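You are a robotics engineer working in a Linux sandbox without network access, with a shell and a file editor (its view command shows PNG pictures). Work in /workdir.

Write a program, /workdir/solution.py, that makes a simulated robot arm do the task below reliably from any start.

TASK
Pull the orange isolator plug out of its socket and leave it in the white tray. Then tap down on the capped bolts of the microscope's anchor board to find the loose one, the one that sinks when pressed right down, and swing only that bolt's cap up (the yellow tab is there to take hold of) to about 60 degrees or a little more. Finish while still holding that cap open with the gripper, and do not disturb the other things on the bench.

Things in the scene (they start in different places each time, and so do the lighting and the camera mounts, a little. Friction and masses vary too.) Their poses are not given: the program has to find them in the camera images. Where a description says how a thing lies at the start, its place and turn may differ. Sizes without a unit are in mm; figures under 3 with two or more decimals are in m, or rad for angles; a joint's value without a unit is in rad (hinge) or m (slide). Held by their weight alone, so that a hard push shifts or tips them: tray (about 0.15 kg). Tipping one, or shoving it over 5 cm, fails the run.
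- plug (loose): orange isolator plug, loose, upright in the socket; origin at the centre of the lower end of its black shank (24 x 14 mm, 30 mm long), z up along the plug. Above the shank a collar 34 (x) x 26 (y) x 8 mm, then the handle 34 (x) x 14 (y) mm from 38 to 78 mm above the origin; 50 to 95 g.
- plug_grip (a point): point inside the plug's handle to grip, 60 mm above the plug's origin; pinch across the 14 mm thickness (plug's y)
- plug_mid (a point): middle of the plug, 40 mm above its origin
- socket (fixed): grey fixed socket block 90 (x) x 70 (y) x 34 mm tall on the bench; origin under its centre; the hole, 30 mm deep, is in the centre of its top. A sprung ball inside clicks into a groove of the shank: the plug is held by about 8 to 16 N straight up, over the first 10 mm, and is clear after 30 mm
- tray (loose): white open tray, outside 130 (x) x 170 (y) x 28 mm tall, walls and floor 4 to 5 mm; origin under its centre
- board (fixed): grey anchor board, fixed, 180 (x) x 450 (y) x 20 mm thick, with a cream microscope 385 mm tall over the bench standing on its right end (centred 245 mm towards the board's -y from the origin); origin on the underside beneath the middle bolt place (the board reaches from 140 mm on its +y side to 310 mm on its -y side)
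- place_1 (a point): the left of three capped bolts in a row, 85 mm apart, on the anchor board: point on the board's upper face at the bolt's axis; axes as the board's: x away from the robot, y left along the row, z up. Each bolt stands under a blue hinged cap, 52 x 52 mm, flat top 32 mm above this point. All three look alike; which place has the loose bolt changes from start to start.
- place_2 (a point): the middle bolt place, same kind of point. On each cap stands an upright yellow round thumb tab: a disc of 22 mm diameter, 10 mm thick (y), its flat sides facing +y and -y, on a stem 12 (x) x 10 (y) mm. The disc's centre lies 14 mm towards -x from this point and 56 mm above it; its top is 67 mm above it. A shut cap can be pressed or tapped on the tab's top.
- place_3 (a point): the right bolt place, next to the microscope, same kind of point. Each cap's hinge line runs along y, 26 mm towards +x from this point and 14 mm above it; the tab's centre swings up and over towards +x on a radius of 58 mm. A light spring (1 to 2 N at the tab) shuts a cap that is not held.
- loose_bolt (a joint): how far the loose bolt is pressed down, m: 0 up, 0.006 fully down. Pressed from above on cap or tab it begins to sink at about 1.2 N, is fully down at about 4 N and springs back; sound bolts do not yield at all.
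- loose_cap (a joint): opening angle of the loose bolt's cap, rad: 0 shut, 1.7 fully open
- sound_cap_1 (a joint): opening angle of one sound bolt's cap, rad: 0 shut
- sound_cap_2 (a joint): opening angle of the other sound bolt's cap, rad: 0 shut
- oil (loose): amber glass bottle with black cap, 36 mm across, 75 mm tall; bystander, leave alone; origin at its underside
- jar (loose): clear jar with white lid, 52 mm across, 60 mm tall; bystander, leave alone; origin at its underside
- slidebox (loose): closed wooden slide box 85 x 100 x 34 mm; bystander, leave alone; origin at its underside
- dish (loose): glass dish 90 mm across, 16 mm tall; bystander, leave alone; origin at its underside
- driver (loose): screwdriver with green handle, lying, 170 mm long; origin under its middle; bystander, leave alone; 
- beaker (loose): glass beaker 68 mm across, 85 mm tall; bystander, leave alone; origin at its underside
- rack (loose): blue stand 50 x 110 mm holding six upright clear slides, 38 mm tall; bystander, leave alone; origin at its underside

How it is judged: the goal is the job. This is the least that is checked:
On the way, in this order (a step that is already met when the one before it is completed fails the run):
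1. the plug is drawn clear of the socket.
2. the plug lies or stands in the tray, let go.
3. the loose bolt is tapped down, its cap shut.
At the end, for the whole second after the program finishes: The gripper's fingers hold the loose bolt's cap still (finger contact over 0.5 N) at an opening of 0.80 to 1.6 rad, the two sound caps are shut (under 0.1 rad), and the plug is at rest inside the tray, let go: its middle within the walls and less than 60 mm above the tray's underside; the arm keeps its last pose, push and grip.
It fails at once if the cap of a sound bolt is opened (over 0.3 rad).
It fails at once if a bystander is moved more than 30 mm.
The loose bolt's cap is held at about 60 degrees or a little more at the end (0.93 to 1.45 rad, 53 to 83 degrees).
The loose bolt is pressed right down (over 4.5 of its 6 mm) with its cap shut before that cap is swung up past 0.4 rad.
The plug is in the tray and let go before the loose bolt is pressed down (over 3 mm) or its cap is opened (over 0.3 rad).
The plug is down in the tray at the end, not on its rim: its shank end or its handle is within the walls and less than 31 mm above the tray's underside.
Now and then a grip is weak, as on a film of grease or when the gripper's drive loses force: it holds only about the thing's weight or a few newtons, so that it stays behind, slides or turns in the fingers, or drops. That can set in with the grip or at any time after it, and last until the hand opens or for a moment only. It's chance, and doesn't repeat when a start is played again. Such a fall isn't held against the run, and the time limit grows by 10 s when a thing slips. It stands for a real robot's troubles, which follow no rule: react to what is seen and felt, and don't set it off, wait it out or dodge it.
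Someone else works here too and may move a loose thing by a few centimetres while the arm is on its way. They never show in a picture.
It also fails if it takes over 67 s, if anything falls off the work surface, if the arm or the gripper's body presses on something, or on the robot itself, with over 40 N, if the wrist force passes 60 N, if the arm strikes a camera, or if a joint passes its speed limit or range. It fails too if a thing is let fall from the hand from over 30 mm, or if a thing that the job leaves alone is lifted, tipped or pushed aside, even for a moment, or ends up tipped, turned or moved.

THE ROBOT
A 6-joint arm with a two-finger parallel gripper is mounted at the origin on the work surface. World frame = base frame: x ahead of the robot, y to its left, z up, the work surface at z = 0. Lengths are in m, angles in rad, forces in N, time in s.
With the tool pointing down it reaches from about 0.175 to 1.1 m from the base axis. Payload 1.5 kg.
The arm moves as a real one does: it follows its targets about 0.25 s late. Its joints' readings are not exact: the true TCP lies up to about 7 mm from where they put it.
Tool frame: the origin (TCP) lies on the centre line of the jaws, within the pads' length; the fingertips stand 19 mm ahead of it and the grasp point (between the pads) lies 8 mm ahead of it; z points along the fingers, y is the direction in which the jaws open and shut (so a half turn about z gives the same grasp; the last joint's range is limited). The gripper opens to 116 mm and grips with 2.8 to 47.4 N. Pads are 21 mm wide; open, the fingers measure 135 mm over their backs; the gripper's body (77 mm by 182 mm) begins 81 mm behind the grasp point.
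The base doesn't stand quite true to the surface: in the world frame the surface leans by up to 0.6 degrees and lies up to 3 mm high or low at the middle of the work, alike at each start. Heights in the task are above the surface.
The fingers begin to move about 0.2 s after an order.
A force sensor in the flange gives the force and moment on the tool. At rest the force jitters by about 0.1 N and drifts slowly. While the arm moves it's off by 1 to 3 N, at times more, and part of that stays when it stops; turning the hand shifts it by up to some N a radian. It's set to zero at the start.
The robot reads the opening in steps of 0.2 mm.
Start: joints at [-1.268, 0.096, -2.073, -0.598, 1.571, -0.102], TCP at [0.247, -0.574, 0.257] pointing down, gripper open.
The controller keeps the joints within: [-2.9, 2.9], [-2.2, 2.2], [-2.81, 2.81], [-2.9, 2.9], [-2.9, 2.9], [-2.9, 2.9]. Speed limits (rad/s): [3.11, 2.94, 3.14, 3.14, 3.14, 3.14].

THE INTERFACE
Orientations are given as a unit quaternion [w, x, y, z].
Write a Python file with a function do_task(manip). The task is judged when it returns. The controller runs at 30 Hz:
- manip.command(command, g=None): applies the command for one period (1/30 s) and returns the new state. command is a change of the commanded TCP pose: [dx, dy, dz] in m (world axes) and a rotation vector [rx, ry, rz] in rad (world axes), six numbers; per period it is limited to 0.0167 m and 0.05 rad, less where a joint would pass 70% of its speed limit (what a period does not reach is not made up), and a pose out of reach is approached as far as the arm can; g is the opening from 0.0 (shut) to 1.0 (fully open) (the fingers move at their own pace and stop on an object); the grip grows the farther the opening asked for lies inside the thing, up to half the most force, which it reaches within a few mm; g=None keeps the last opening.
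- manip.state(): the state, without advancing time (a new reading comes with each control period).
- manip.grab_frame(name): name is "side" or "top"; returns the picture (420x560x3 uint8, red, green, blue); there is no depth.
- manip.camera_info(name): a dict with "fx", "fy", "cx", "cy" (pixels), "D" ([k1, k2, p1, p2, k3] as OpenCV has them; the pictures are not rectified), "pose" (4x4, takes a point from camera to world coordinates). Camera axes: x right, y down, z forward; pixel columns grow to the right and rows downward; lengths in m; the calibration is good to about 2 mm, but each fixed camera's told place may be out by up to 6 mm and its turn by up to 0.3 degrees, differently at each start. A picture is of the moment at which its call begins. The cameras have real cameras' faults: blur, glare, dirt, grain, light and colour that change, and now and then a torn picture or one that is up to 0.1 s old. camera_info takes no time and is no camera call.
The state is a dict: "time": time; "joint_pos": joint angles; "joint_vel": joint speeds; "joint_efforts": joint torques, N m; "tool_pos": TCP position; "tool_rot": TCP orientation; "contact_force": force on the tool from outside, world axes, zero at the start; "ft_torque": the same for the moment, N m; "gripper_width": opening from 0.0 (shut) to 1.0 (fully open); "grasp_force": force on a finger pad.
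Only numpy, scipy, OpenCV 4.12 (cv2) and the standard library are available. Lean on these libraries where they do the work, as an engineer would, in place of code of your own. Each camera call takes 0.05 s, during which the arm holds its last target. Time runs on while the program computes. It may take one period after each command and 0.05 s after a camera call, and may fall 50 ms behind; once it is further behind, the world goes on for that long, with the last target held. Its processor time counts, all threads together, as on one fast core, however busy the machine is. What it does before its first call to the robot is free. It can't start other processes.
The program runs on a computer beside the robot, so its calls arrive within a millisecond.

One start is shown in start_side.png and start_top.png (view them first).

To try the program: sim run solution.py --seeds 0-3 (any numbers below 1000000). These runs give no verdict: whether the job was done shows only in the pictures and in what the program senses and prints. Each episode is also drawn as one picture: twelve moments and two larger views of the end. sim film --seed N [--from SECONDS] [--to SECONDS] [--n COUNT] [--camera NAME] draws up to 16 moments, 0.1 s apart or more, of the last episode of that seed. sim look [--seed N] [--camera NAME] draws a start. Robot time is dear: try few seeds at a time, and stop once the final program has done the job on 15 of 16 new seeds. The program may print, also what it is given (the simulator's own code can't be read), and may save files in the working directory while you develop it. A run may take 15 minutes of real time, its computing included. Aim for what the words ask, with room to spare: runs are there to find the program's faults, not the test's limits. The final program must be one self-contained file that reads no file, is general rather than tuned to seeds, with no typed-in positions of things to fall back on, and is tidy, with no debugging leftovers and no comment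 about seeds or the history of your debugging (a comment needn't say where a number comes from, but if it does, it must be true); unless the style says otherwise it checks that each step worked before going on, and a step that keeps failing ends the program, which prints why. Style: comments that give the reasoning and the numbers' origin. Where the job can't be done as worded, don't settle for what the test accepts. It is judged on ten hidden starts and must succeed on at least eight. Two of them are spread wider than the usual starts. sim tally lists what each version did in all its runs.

View /workdir/start_side.png

View /workdir/start_top.png

```bash
cd /workdir; ls -la; sim --help; sim run --help; sim look --help; sim film --help; nproc; python3 -V
```

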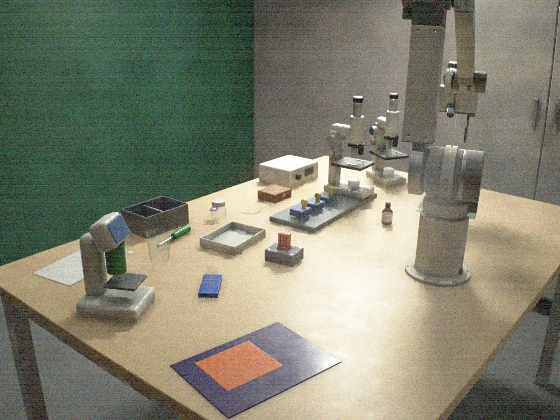

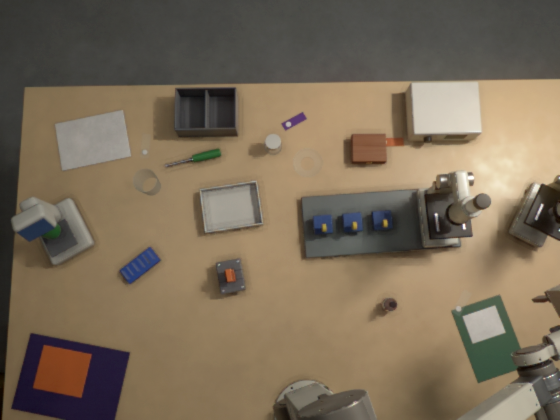

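```text
total 724
drwxr-xr-x  3 agent agent   4096 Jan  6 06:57 .
drwxr-xr-x 23 root  root    4096 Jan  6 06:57 ..
drwxr-xr-x  2 agent agent   4096 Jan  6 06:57 pics
-rw-r--r--  1 agent agent 492633 Jan  1  1970 start_side.png
-rw-r--r--  1 agent agent 231365 Jan  1  1970 start_top.png
usage: sim [-h] {run,look,film,tally} ...

positional arguments:
  {run,look,film,tally}

options:
  -h, --help            show this help message and exit
usage: sim run [-h] [--seeds SEEDS] [--film] program

positional arguments:
  program

options:
  -h, --help     show this help message and exit
  --seeds SEEDS
  --film
usage: sim look [-h] [--seed SEED] [--camera CAMERA]

options:
  -h, --help       show this help message and exit
  --seed SEED
  --camera CAMERA
usage: sim film [-h] [--seed SEED] [--from START] [--to STOP] [--n N]
                [--camera CAMERA]

options:
  -h, --help       show this help message and exit
  --seed SEED
  --from START
  --to STOP
  --n N
  --camera CAMERA
4
Python 3.13.15
```

```bash
cd /workdir; mkdir -p data; cat > probe.py <<'E'
import numpy as np, cv2, pickle, time, os
def do_task(m):
    s=m.state(); print(s)
    ci={n:m.camera_info(n) for n in ("top","side")}
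    np.set_printoptions(precision=4,suppress=True)
    print(ci)
    fr={n:[m.grab_frame(n) for i in range(8)] for n in ci}
    k=len(os.listdir('/workdir/data'))
    pickle.dump((ci,fr,s),open('/workdir/data/s%d_%d.pk'%(k,os.getpid()),'wb'))
    print(m.state()['time'])
E
sim run probe.py --seeds 0-0; ls data pics; sim look --seed 1; sim tally
```

```text
seed 0: ran (2.1 s)
  peaks (forces smoothed over 0.04 s; joint_speed as a share of its limit): {'wrist_N': 0.02, 'joint_speed': 0.0}
  printed:
    {'time': 0.0, 'joint_pos': array([-1.26749929,  0.0960135 , -2.07382743, -0.59747503,  1.57080543,
           -0.10250555]), 'joint_vel': array([ 0.00042351, -0.00035183, -0.00074285, -0.00344678, -0.00105397,
           -0.00012896]), 'joint_efforts': array([-1.10159384e-01, -2.85311616e+01,  2.08441636e+01, -2.38055788e+00,
           -1.11085407e-02,  4.13351442e-03]), 'tool_pos': array([ 0.24656004, -0.57382796,  0.25668661]), 'tool_rot': array([-5.00039762e-04,  8.35091438e-01, -5.50110601e-01, -6.04871134e-04]), 'contact_force': array([0., 0., 0.]), 'ft_torque': array([-6.07075705e-05, -8.54174912e-04,  5.16699287e-04]), 'grasp_force': 0.0, 'gripper_width': 1.0006033442509914}
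    {'top': {'fx': 535.2666666666668, 'fy': 535.0216666666666, 'cx': 276.6183333333333, 'cy': 212.91833333333335, 'D': array([0., 0., 0., 0., 0.]), 'pose': array([[-0.0073, -0.9835,  0.181 ,  0.2854],
           [-1.    ,  0.0071, -0.0021,  0.0688],
           [ 0.0007, -0.181 , -0.9835,  1.5441],
           [ 0.    ,  0.    ,  0.    ,  1.    ]])}, 'side': {'fx': 592.025, 'fy': 592.025, 'cx': 273.8125, 'cy': 215.275, 'D': array([-0.1741,  0.    ,  0.    ,  0.    ,  0.    ]), 'pose': array([[-0.7634, -0.2153,  0.609 , -0.6002],
           [-0.6458,  0.2382, -0.7254,  1.4464],
           [ 0.0111, -0.9471, -0.3208,  0.6691],
           [ 0.    ,  0.    ,  0.    ,  1.    ]])}}
    0.8
1 run
data:
s0_822.pk

pics:
picture: /workdir/pics/look_1.png
version 1, probe.py: 1 runs, on seeds 0; peak wrist force 0 N, highest fall 0 mm, largest shift of a thing to be left alone 0 mm
The program as it stands hasn't run.
```

View /workdir/pics/look_1.png

```bash
cd /workdir; sed -i 's/print(s)/pass/; s/    print(ci)/    print(ci["top"]["pose"][:3,3],ci["side"]["pose"][:3,3])/' probe.py; sim run probe.py --seeds 1-7; ls -l data pics; python3 -c "
import cv2;print(cv2.imread('pics/look_1.png').shape)"
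```

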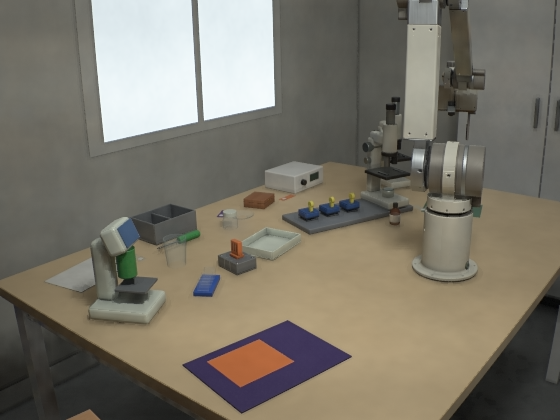

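```text
seed 1: ran (2.1 s)
  peaks (forces smoothed over 0.04 s; joint_speed as a share of its limit): {'wrist_N': 0.02, 'joint_speed': 0.0}
  printed:
    [0.2677 0.0794 1.565 ] [-0.6007  1.4608  0.6835]
    0.8
seed 2: ran (2.18 s, 0.08 s of it while the program computed)
  peaks (forces smoothed over 0.04 s; joint_speed as a share of its limit): {'wrist_N': 0.02, 'joint_speed': 0.0}
  printed:
    [0.2791 0.0963 1.5704] [-0.6046  1.4647  0.7052]
    0.8833
seed 3: ran (2.16 s, 0.06 s of it while the program computed)
  peaks (forces smoothed over 0.04 s; joint_speed as a share of its limit): {'wrist_N': 0.02, 'joint_speed': 0.0}
  printed:
    [0.2921 0.0795 1.5714] [-0.6207  1.4703  0.6696]
    0.8583
seed 4: ran (2.1 s)
  peaks (forces smoothed over 0.04 s; joint_speed as a share of its limit): {'wrist_N': 0.02, 'joint_speed': 0.0}
  printed:
    [0.2688 0.0663 1.5684] [-0.5852  1.4336  0.6981]
    0.8
seed 5: ran (2.1 s)
  peaks (forces smoothed over 0.04 s; joint_speed as a share of its limit): {'wrist_N': 0.02, 'joint_speed': 0.0}
  printed:
    [0.2777 0.0912 1.5561] [-0.6178  1.4574  0.6888]
    0.8
seed 6: ran (2.1 s)
  peaks (forces smoothed over 0.04 s; joint_speed as a share of its limit): {'wrist_N': 0.02, 'joint_speed': 0.0}
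  printed:
    [0.3049 0.0652 1.5587] [-0.6002  1.447   0.6823]
    0.8
seed 7: ran (2.1 s)
  peaks (forces smoothed over 0.04 s; joint_speed as a share of its limit): {'wrist_N': 0.02, 'joint_speed': 0.0}
  printed:
    [0.2646 0.0699 1.549 ] [-0.6188  1.4422  0.6894]
    0.8
7 run
data:
total 88224
-rw-r--r-- 1 agent agent 11291756 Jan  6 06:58 s0_822.pk
-rw-r--r-- 1 agent agent 11291756 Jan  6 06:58 s1_1710.pk
-rw-r--r-- 1 agent agent 11291756 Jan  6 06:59 s2_1714.pk
-rw-r--r-- 1 agent agent 11291756 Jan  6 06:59 s3_1716.pk
-rw-r--r-- 1 agent agent 11291756 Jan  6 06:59 s4_1713.pk
-rw-r--r-- 1 agent agent 11291756 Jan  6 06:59 s5_4748.pk
-rw-r--r-- 1 agent agent 11291756 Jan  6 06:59 s6_4889.pk
-rw-r--r-- 1 agent agent 11291756 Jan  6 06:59 s7_4904.pk

pics:
total 220
-rw-r--r-- 1 agent agent 221197 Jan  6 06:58 look_1.png
(420, 560, 3)
```

```bash
cd /workdir; cat > v.py <<'E'
import pickle,glob,numpy as np,cv2
T=[];S=[]
for f in sorted(glob.glob('data/s*.pk')):
    ci,fr,s=pickle.load(open(f,'rb'))
    print(f,ci['top']['pose'][:3,3].round(3),ci['top']['fx'],ci['top']['D'],ci['side']['D'])
    T.append(np.mean(fr['top'],0).astype(np.uint8)[...,::-1]);S.append(np.mean(fr['side'],0).astype(np.uint8)[...,::-1])
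g=lambda L:np.vstack([np.hstack(L[i:i+3]) for i in (0,3,5)])
cv2.imwrite('pics/T.png',g(T));cv2.imwrite('pics/S.png',g(S))
E
python3 v.py
```

View /workdir/pics/T.png

View /workdir/pics/S.png

```text
data/s0_822.pk [0.285 0.069 1.544] 535.2666666666668 [0. 0. 0. 0. 0.] [-0.1741  0.      0.      0.      0.    ]
data/s1_1710.pk [0.268 0.079 1.565] 535.2666666666668 [0. 0. 0. 0. 0.] [-0.1741  0.      0.      0.      0.    ]
data/s2_1714.pk [0.292 0.08  1.571] 535.2666666666668 [0. 0. 0. 0. 0.] [-0.1741  0.      0.      0.      0.    ]
data/s3_1716.pk [0.279 0.096 1.57 ] 535.2666666666668 [0. 0. 0. 0. 0.] [-0.1741  0.      0.      0.      0.    ]
data/s4_1713.pk [0.269 0.066 1.568] 535.2666666666668 [0. 0. 0. 0. 0.] [-0.1741  0.      0.      0.      0.    ]
data/s5_4748.pk [0.278 0.091 1.556] 535.2666666666668 [0. 0. 0. 0. 0.] [-0.1741  0.      0.      0.      0.    ]
data/s6_4889.pk [0.305 0.065 1.559] 535.2666666666668 [0. 0. 0. 0. 0.] [-0.1741  0.      0.      0.      0.    ]
data/s7_4904.pk [0.265 0.07  1.549] 535.2666666666668 [0. 0. 0. 0. 0.] [-0.1741  0.      0.      0.      0.    ]
```

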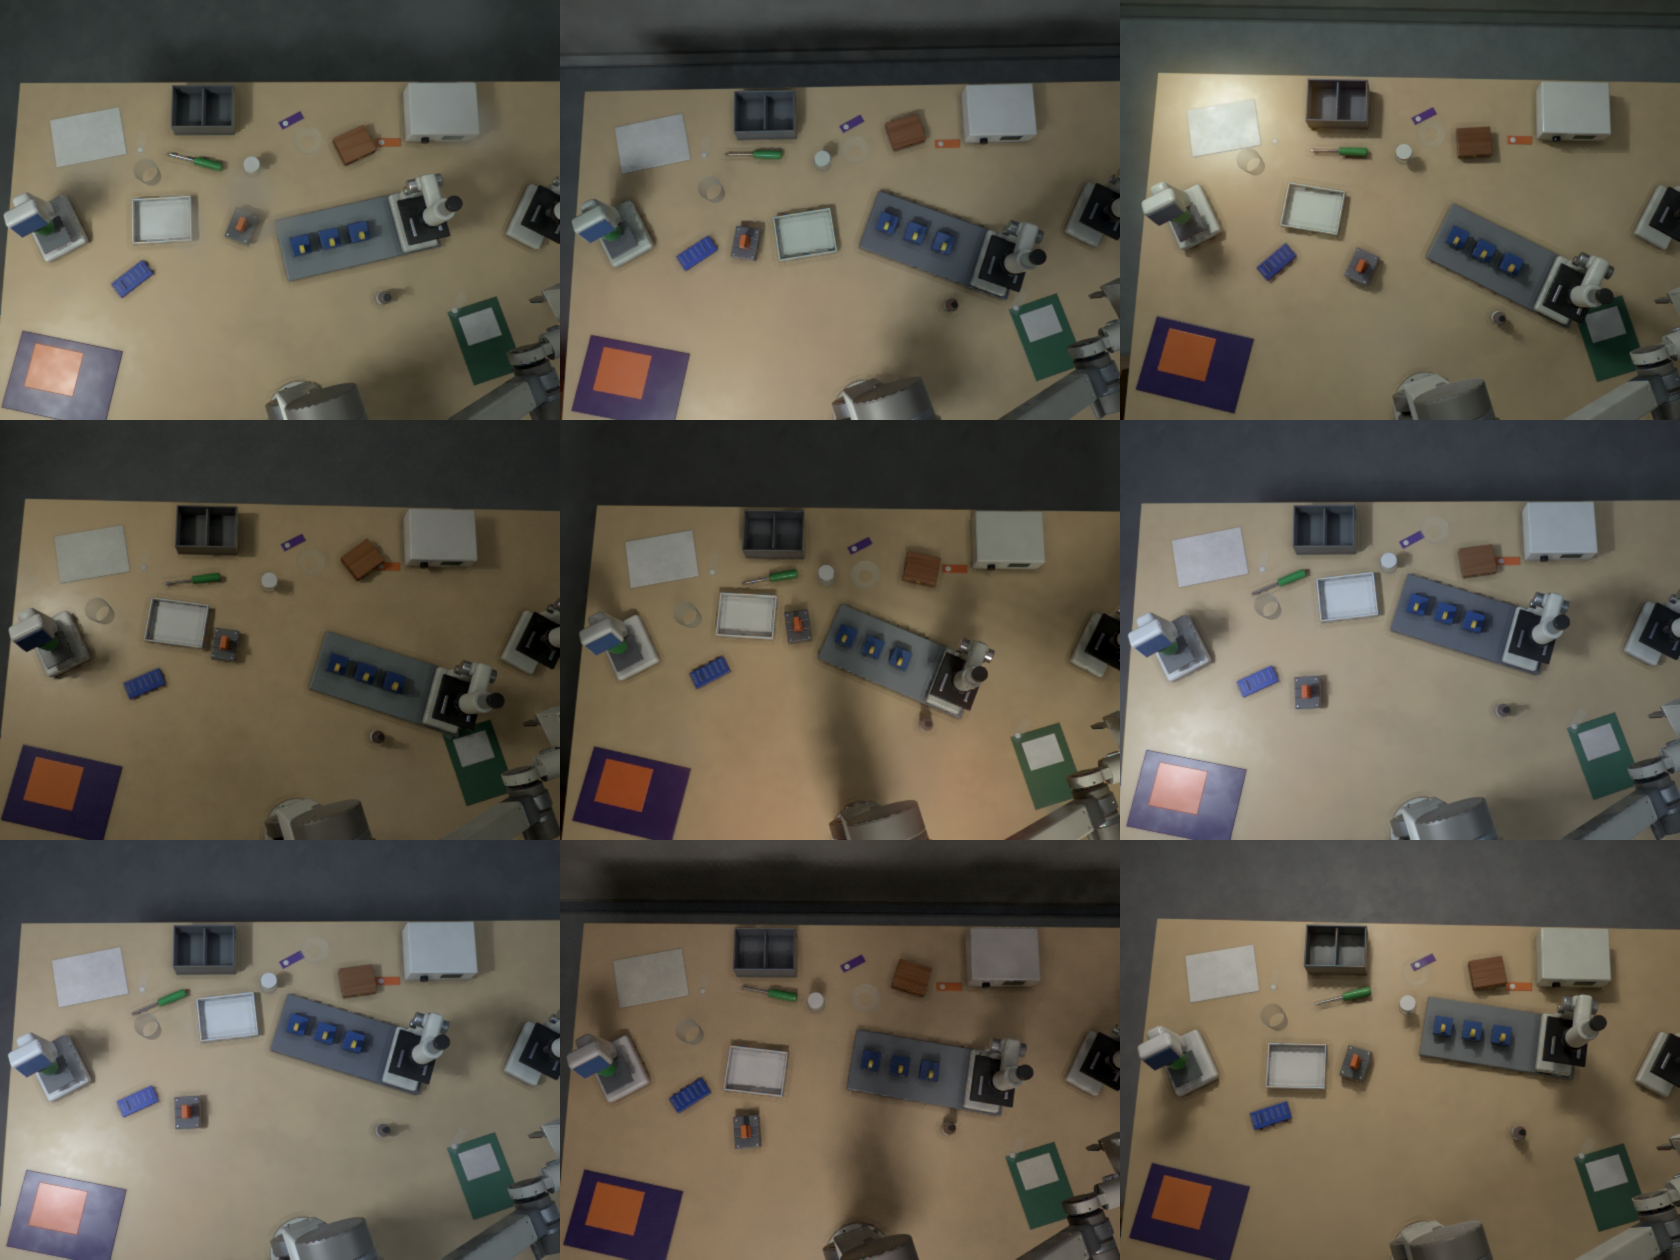

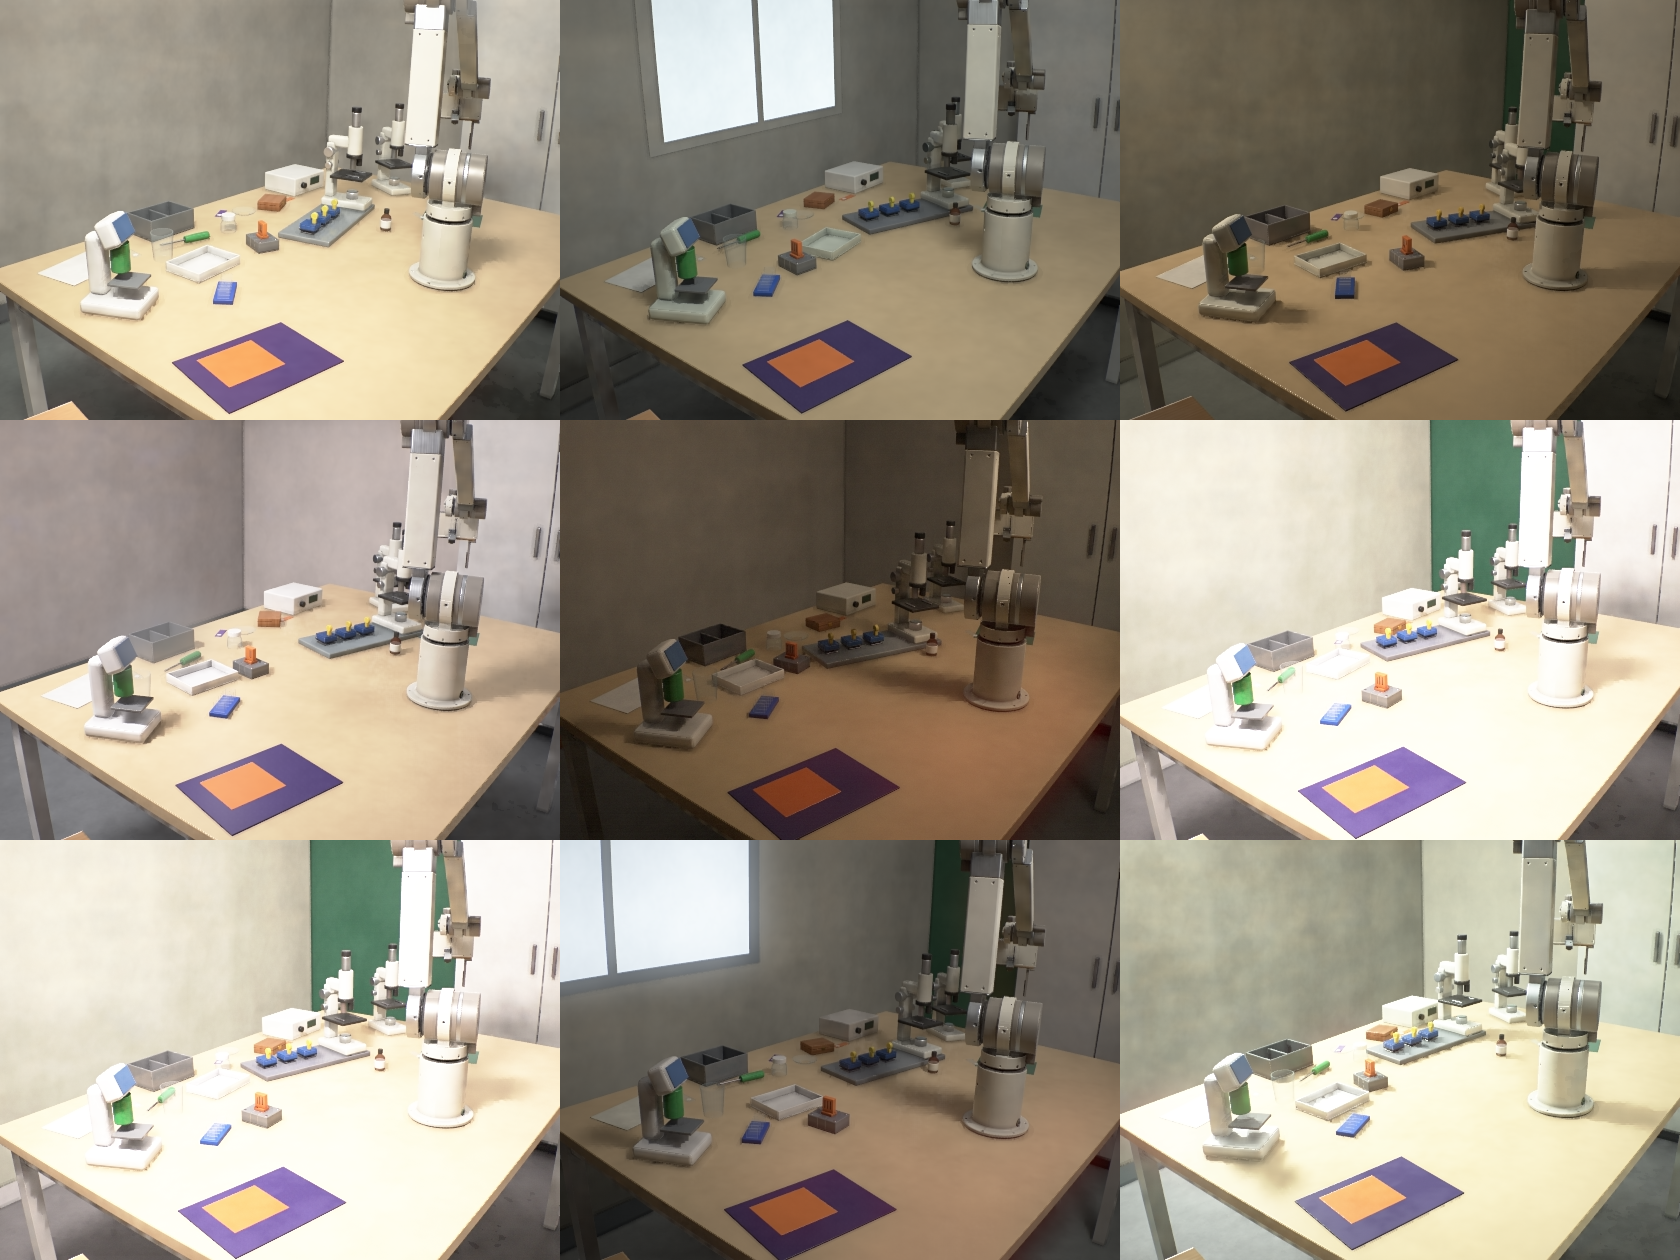

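```bash
cd /workdir; cat > v.py <<'E'
import pickle,glob,numpy as np,cv2
T=[];S=[]
for f in sorted(glob.glob('data/s*.pk'))[:6:2]:
    ci,fr,s=pickle.load(open(f,'rb'))
    T.append(cv2.resize(np.mean(fr['top'],0).astype(np.uint8)[160:310,130:500,::-1],None,fx=4,fy=4,interpolation=cv2.INTER_CUBIC))
    S.append(cv2.resize(np.mean(fr['side'],0).astype(np.uint8)[170:290,150:420,::-1],None,fx=5,fy=5,interpolation=cv2.INTER_CUBIC))
cv2.imwrite('pics/T.png',np.vstack(T));cv2.imwrite('pics/S.png',np.vstack(S))
E
python3 v.py
```

View /workdir/pics/T.png

View /workdir/pics/S.png

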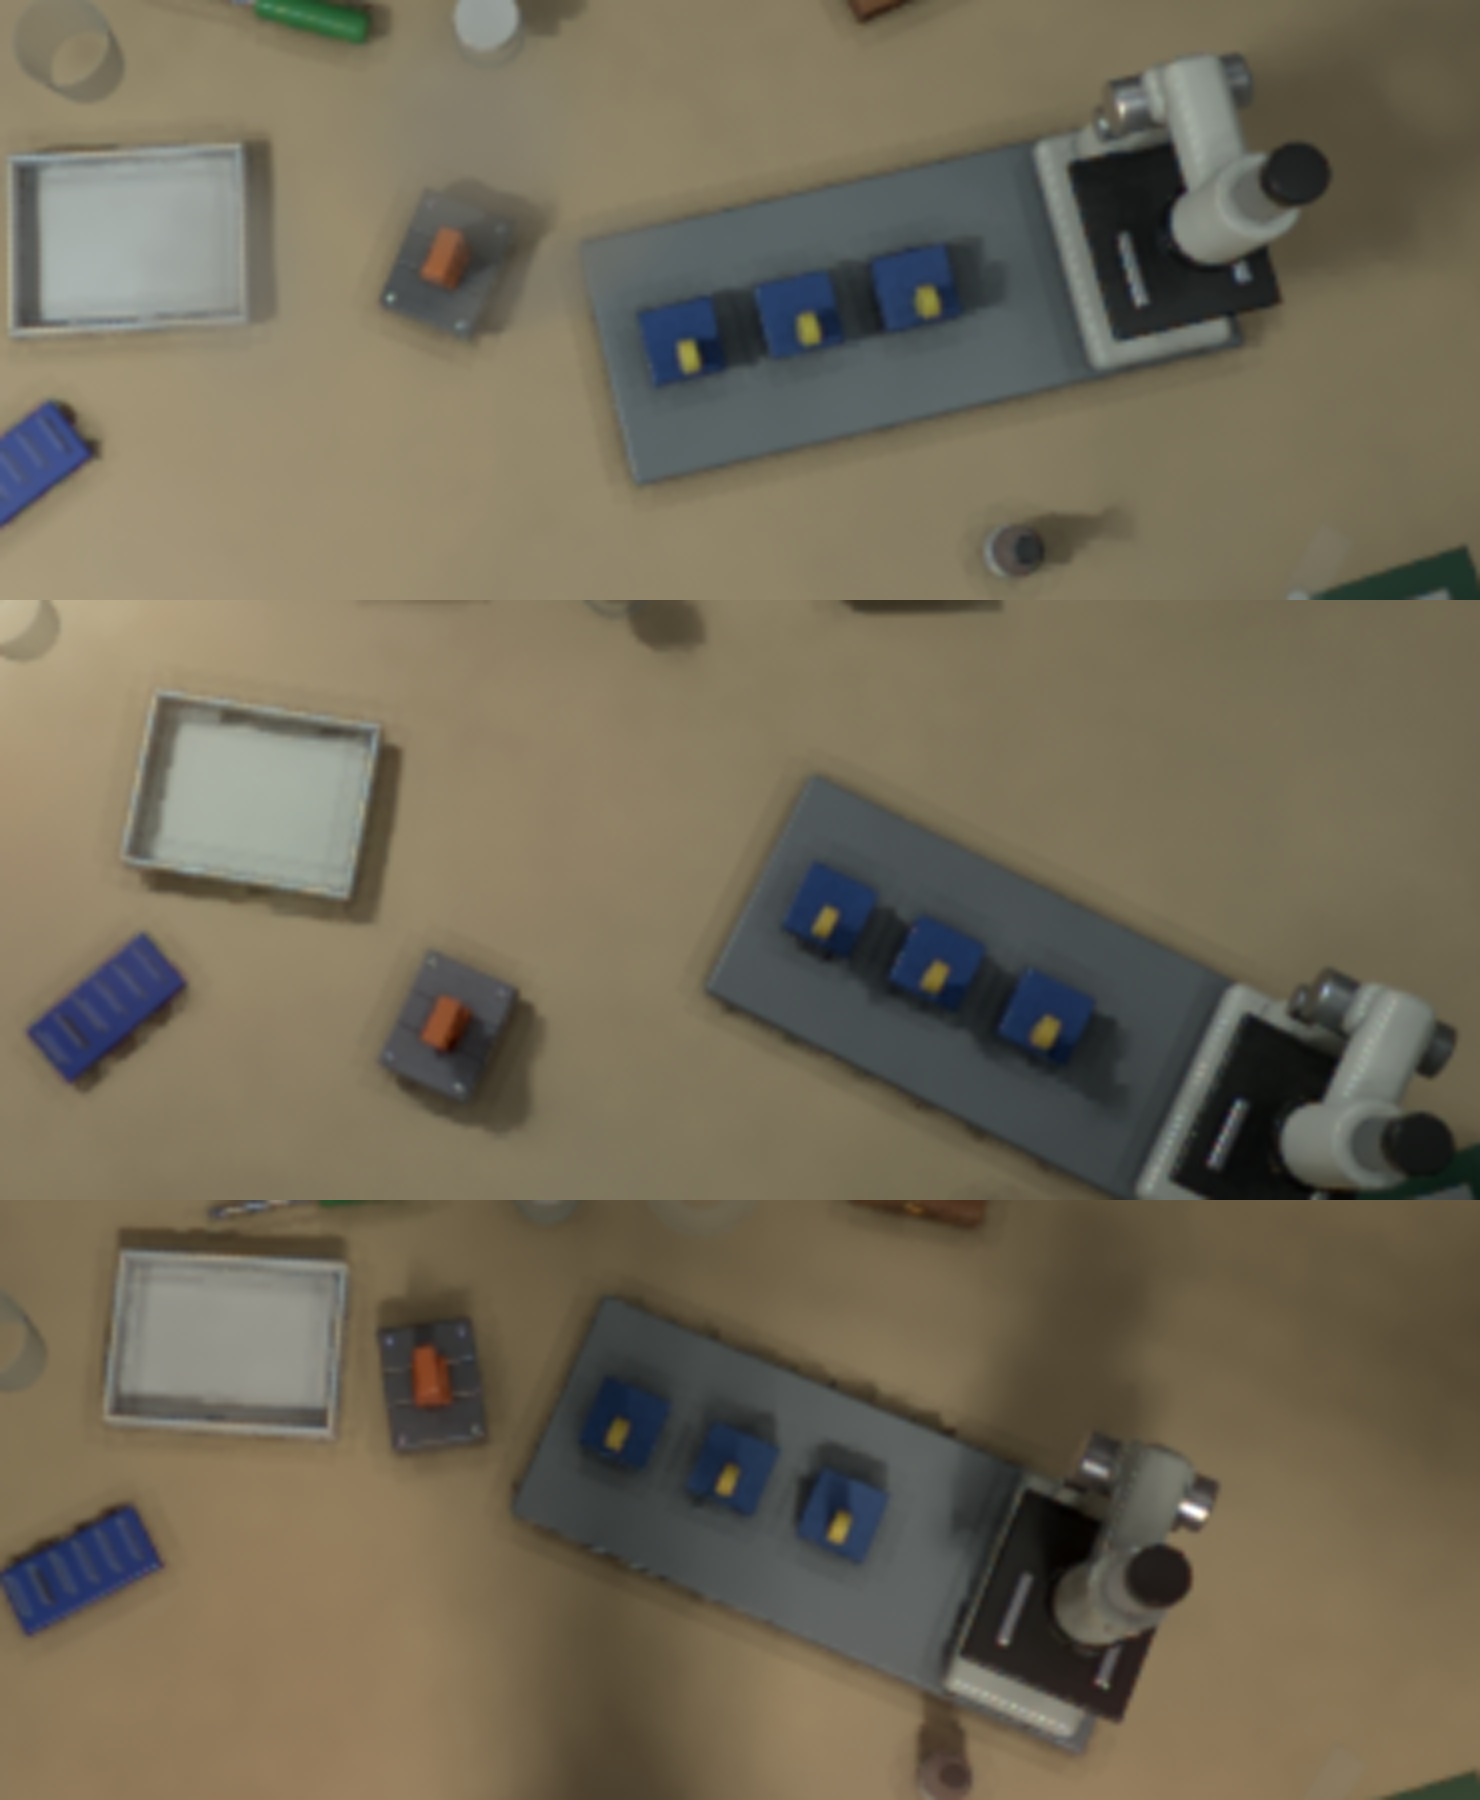

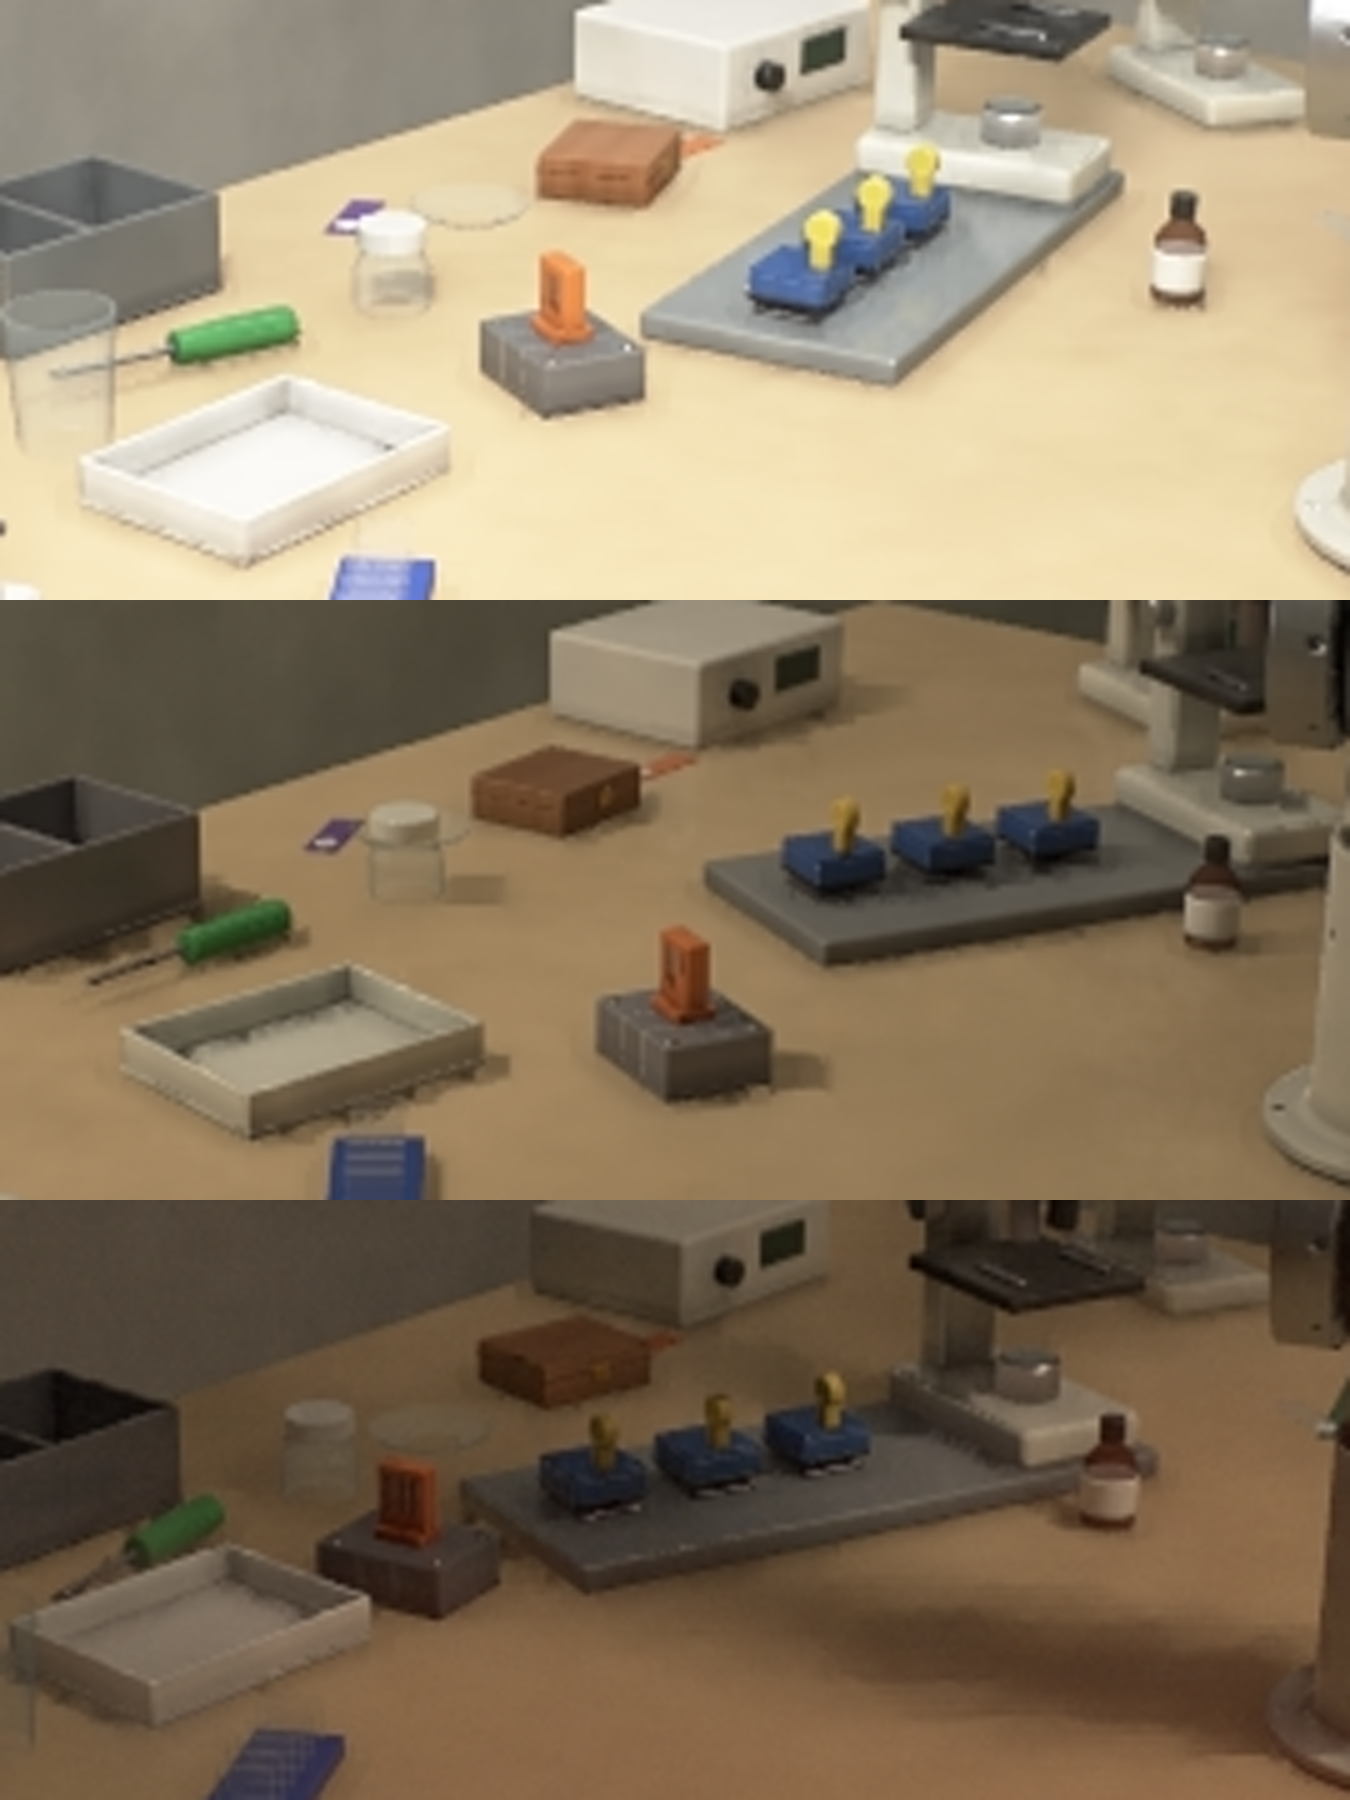

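```bash
cd /workdir; cat > v.py <<'E'
import pickle,glob,numpy as np,cv2
out=[]
for f in sorted(glob.glob('data/s*.pk'))[0:8]:
    ci,fr,s=pickle.load(open(f,'rb'))
    im=np.median(fr['top'][:5],0).astype(np.float32)
    L=np.log(im+8); ref=np.median(L[100:380,60:480].reshape(-1,3),0); L-=ref
    print(np.exp(ref).round(), np.std(np.array(fr['top'],float),0).mean(),np.std(np.array(fr['side'],float),0).mean(), np.array(fr['top'],float).mean((1,2,3)).round(1))
    r,g,b=L[...,0],L[...,1],L[...,2]
    c=lambda x:np.clip(128+x*128,0,255).astype(np.uint8)[90:340,40:480]
    out.append(np.hstack([c(r-g),c(g-b),c(2*(b-r)),c(2*b-r)]))
cv2.imwrite('pics/T.png',np.vstack(out))
E
python3 v.py
```

View /workdir/pics/T.png

```text
[143. 134. 109.] 2.643493276819967 0.2852863943873061 [98.1 90.3 98.1 98.1 98.1 98.8 98.1 98.1]
[134. 125. 105.] 1.7871363911686986 2.0605508496342178 [89.7 93.8 87.3 89.7 89.7 89.7 91.5 89.7]
[131. 121.  98.] 2.3992117141058746 0.6906383677023803 [ 93.6 100.5  93.7  93.5  93.6  93.6  93.5  93.7]
[110.  97.  73.] 3.361200939981073 0.41640102630558357 [67.8 66.1 72.6 71.  73.4 71.6 70.8 68.4]
[127. 113.  88.] 4.118803276706632 2.8223005605909193 [78.8 76.3 79.5 77.4 79.6 80.9 72.8 83.4]
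[147. 141. 124.] 1.249911193437242 1.1085869795690193 [108.2 106.7 106.7 110.2 106.7 106.7 106.7 106.7]
[123. 107.  86.] 3.9619610564744074 4.604110195146426 [76.9 78.1 70.2 77.2 73.  76.4 76.6 76.6]
[135. 118.  93.] 3.197751244614811 2.3410847155447163 [90.6 90.4 90.4 88.7 98.8 95.  90.2 90.3]
```

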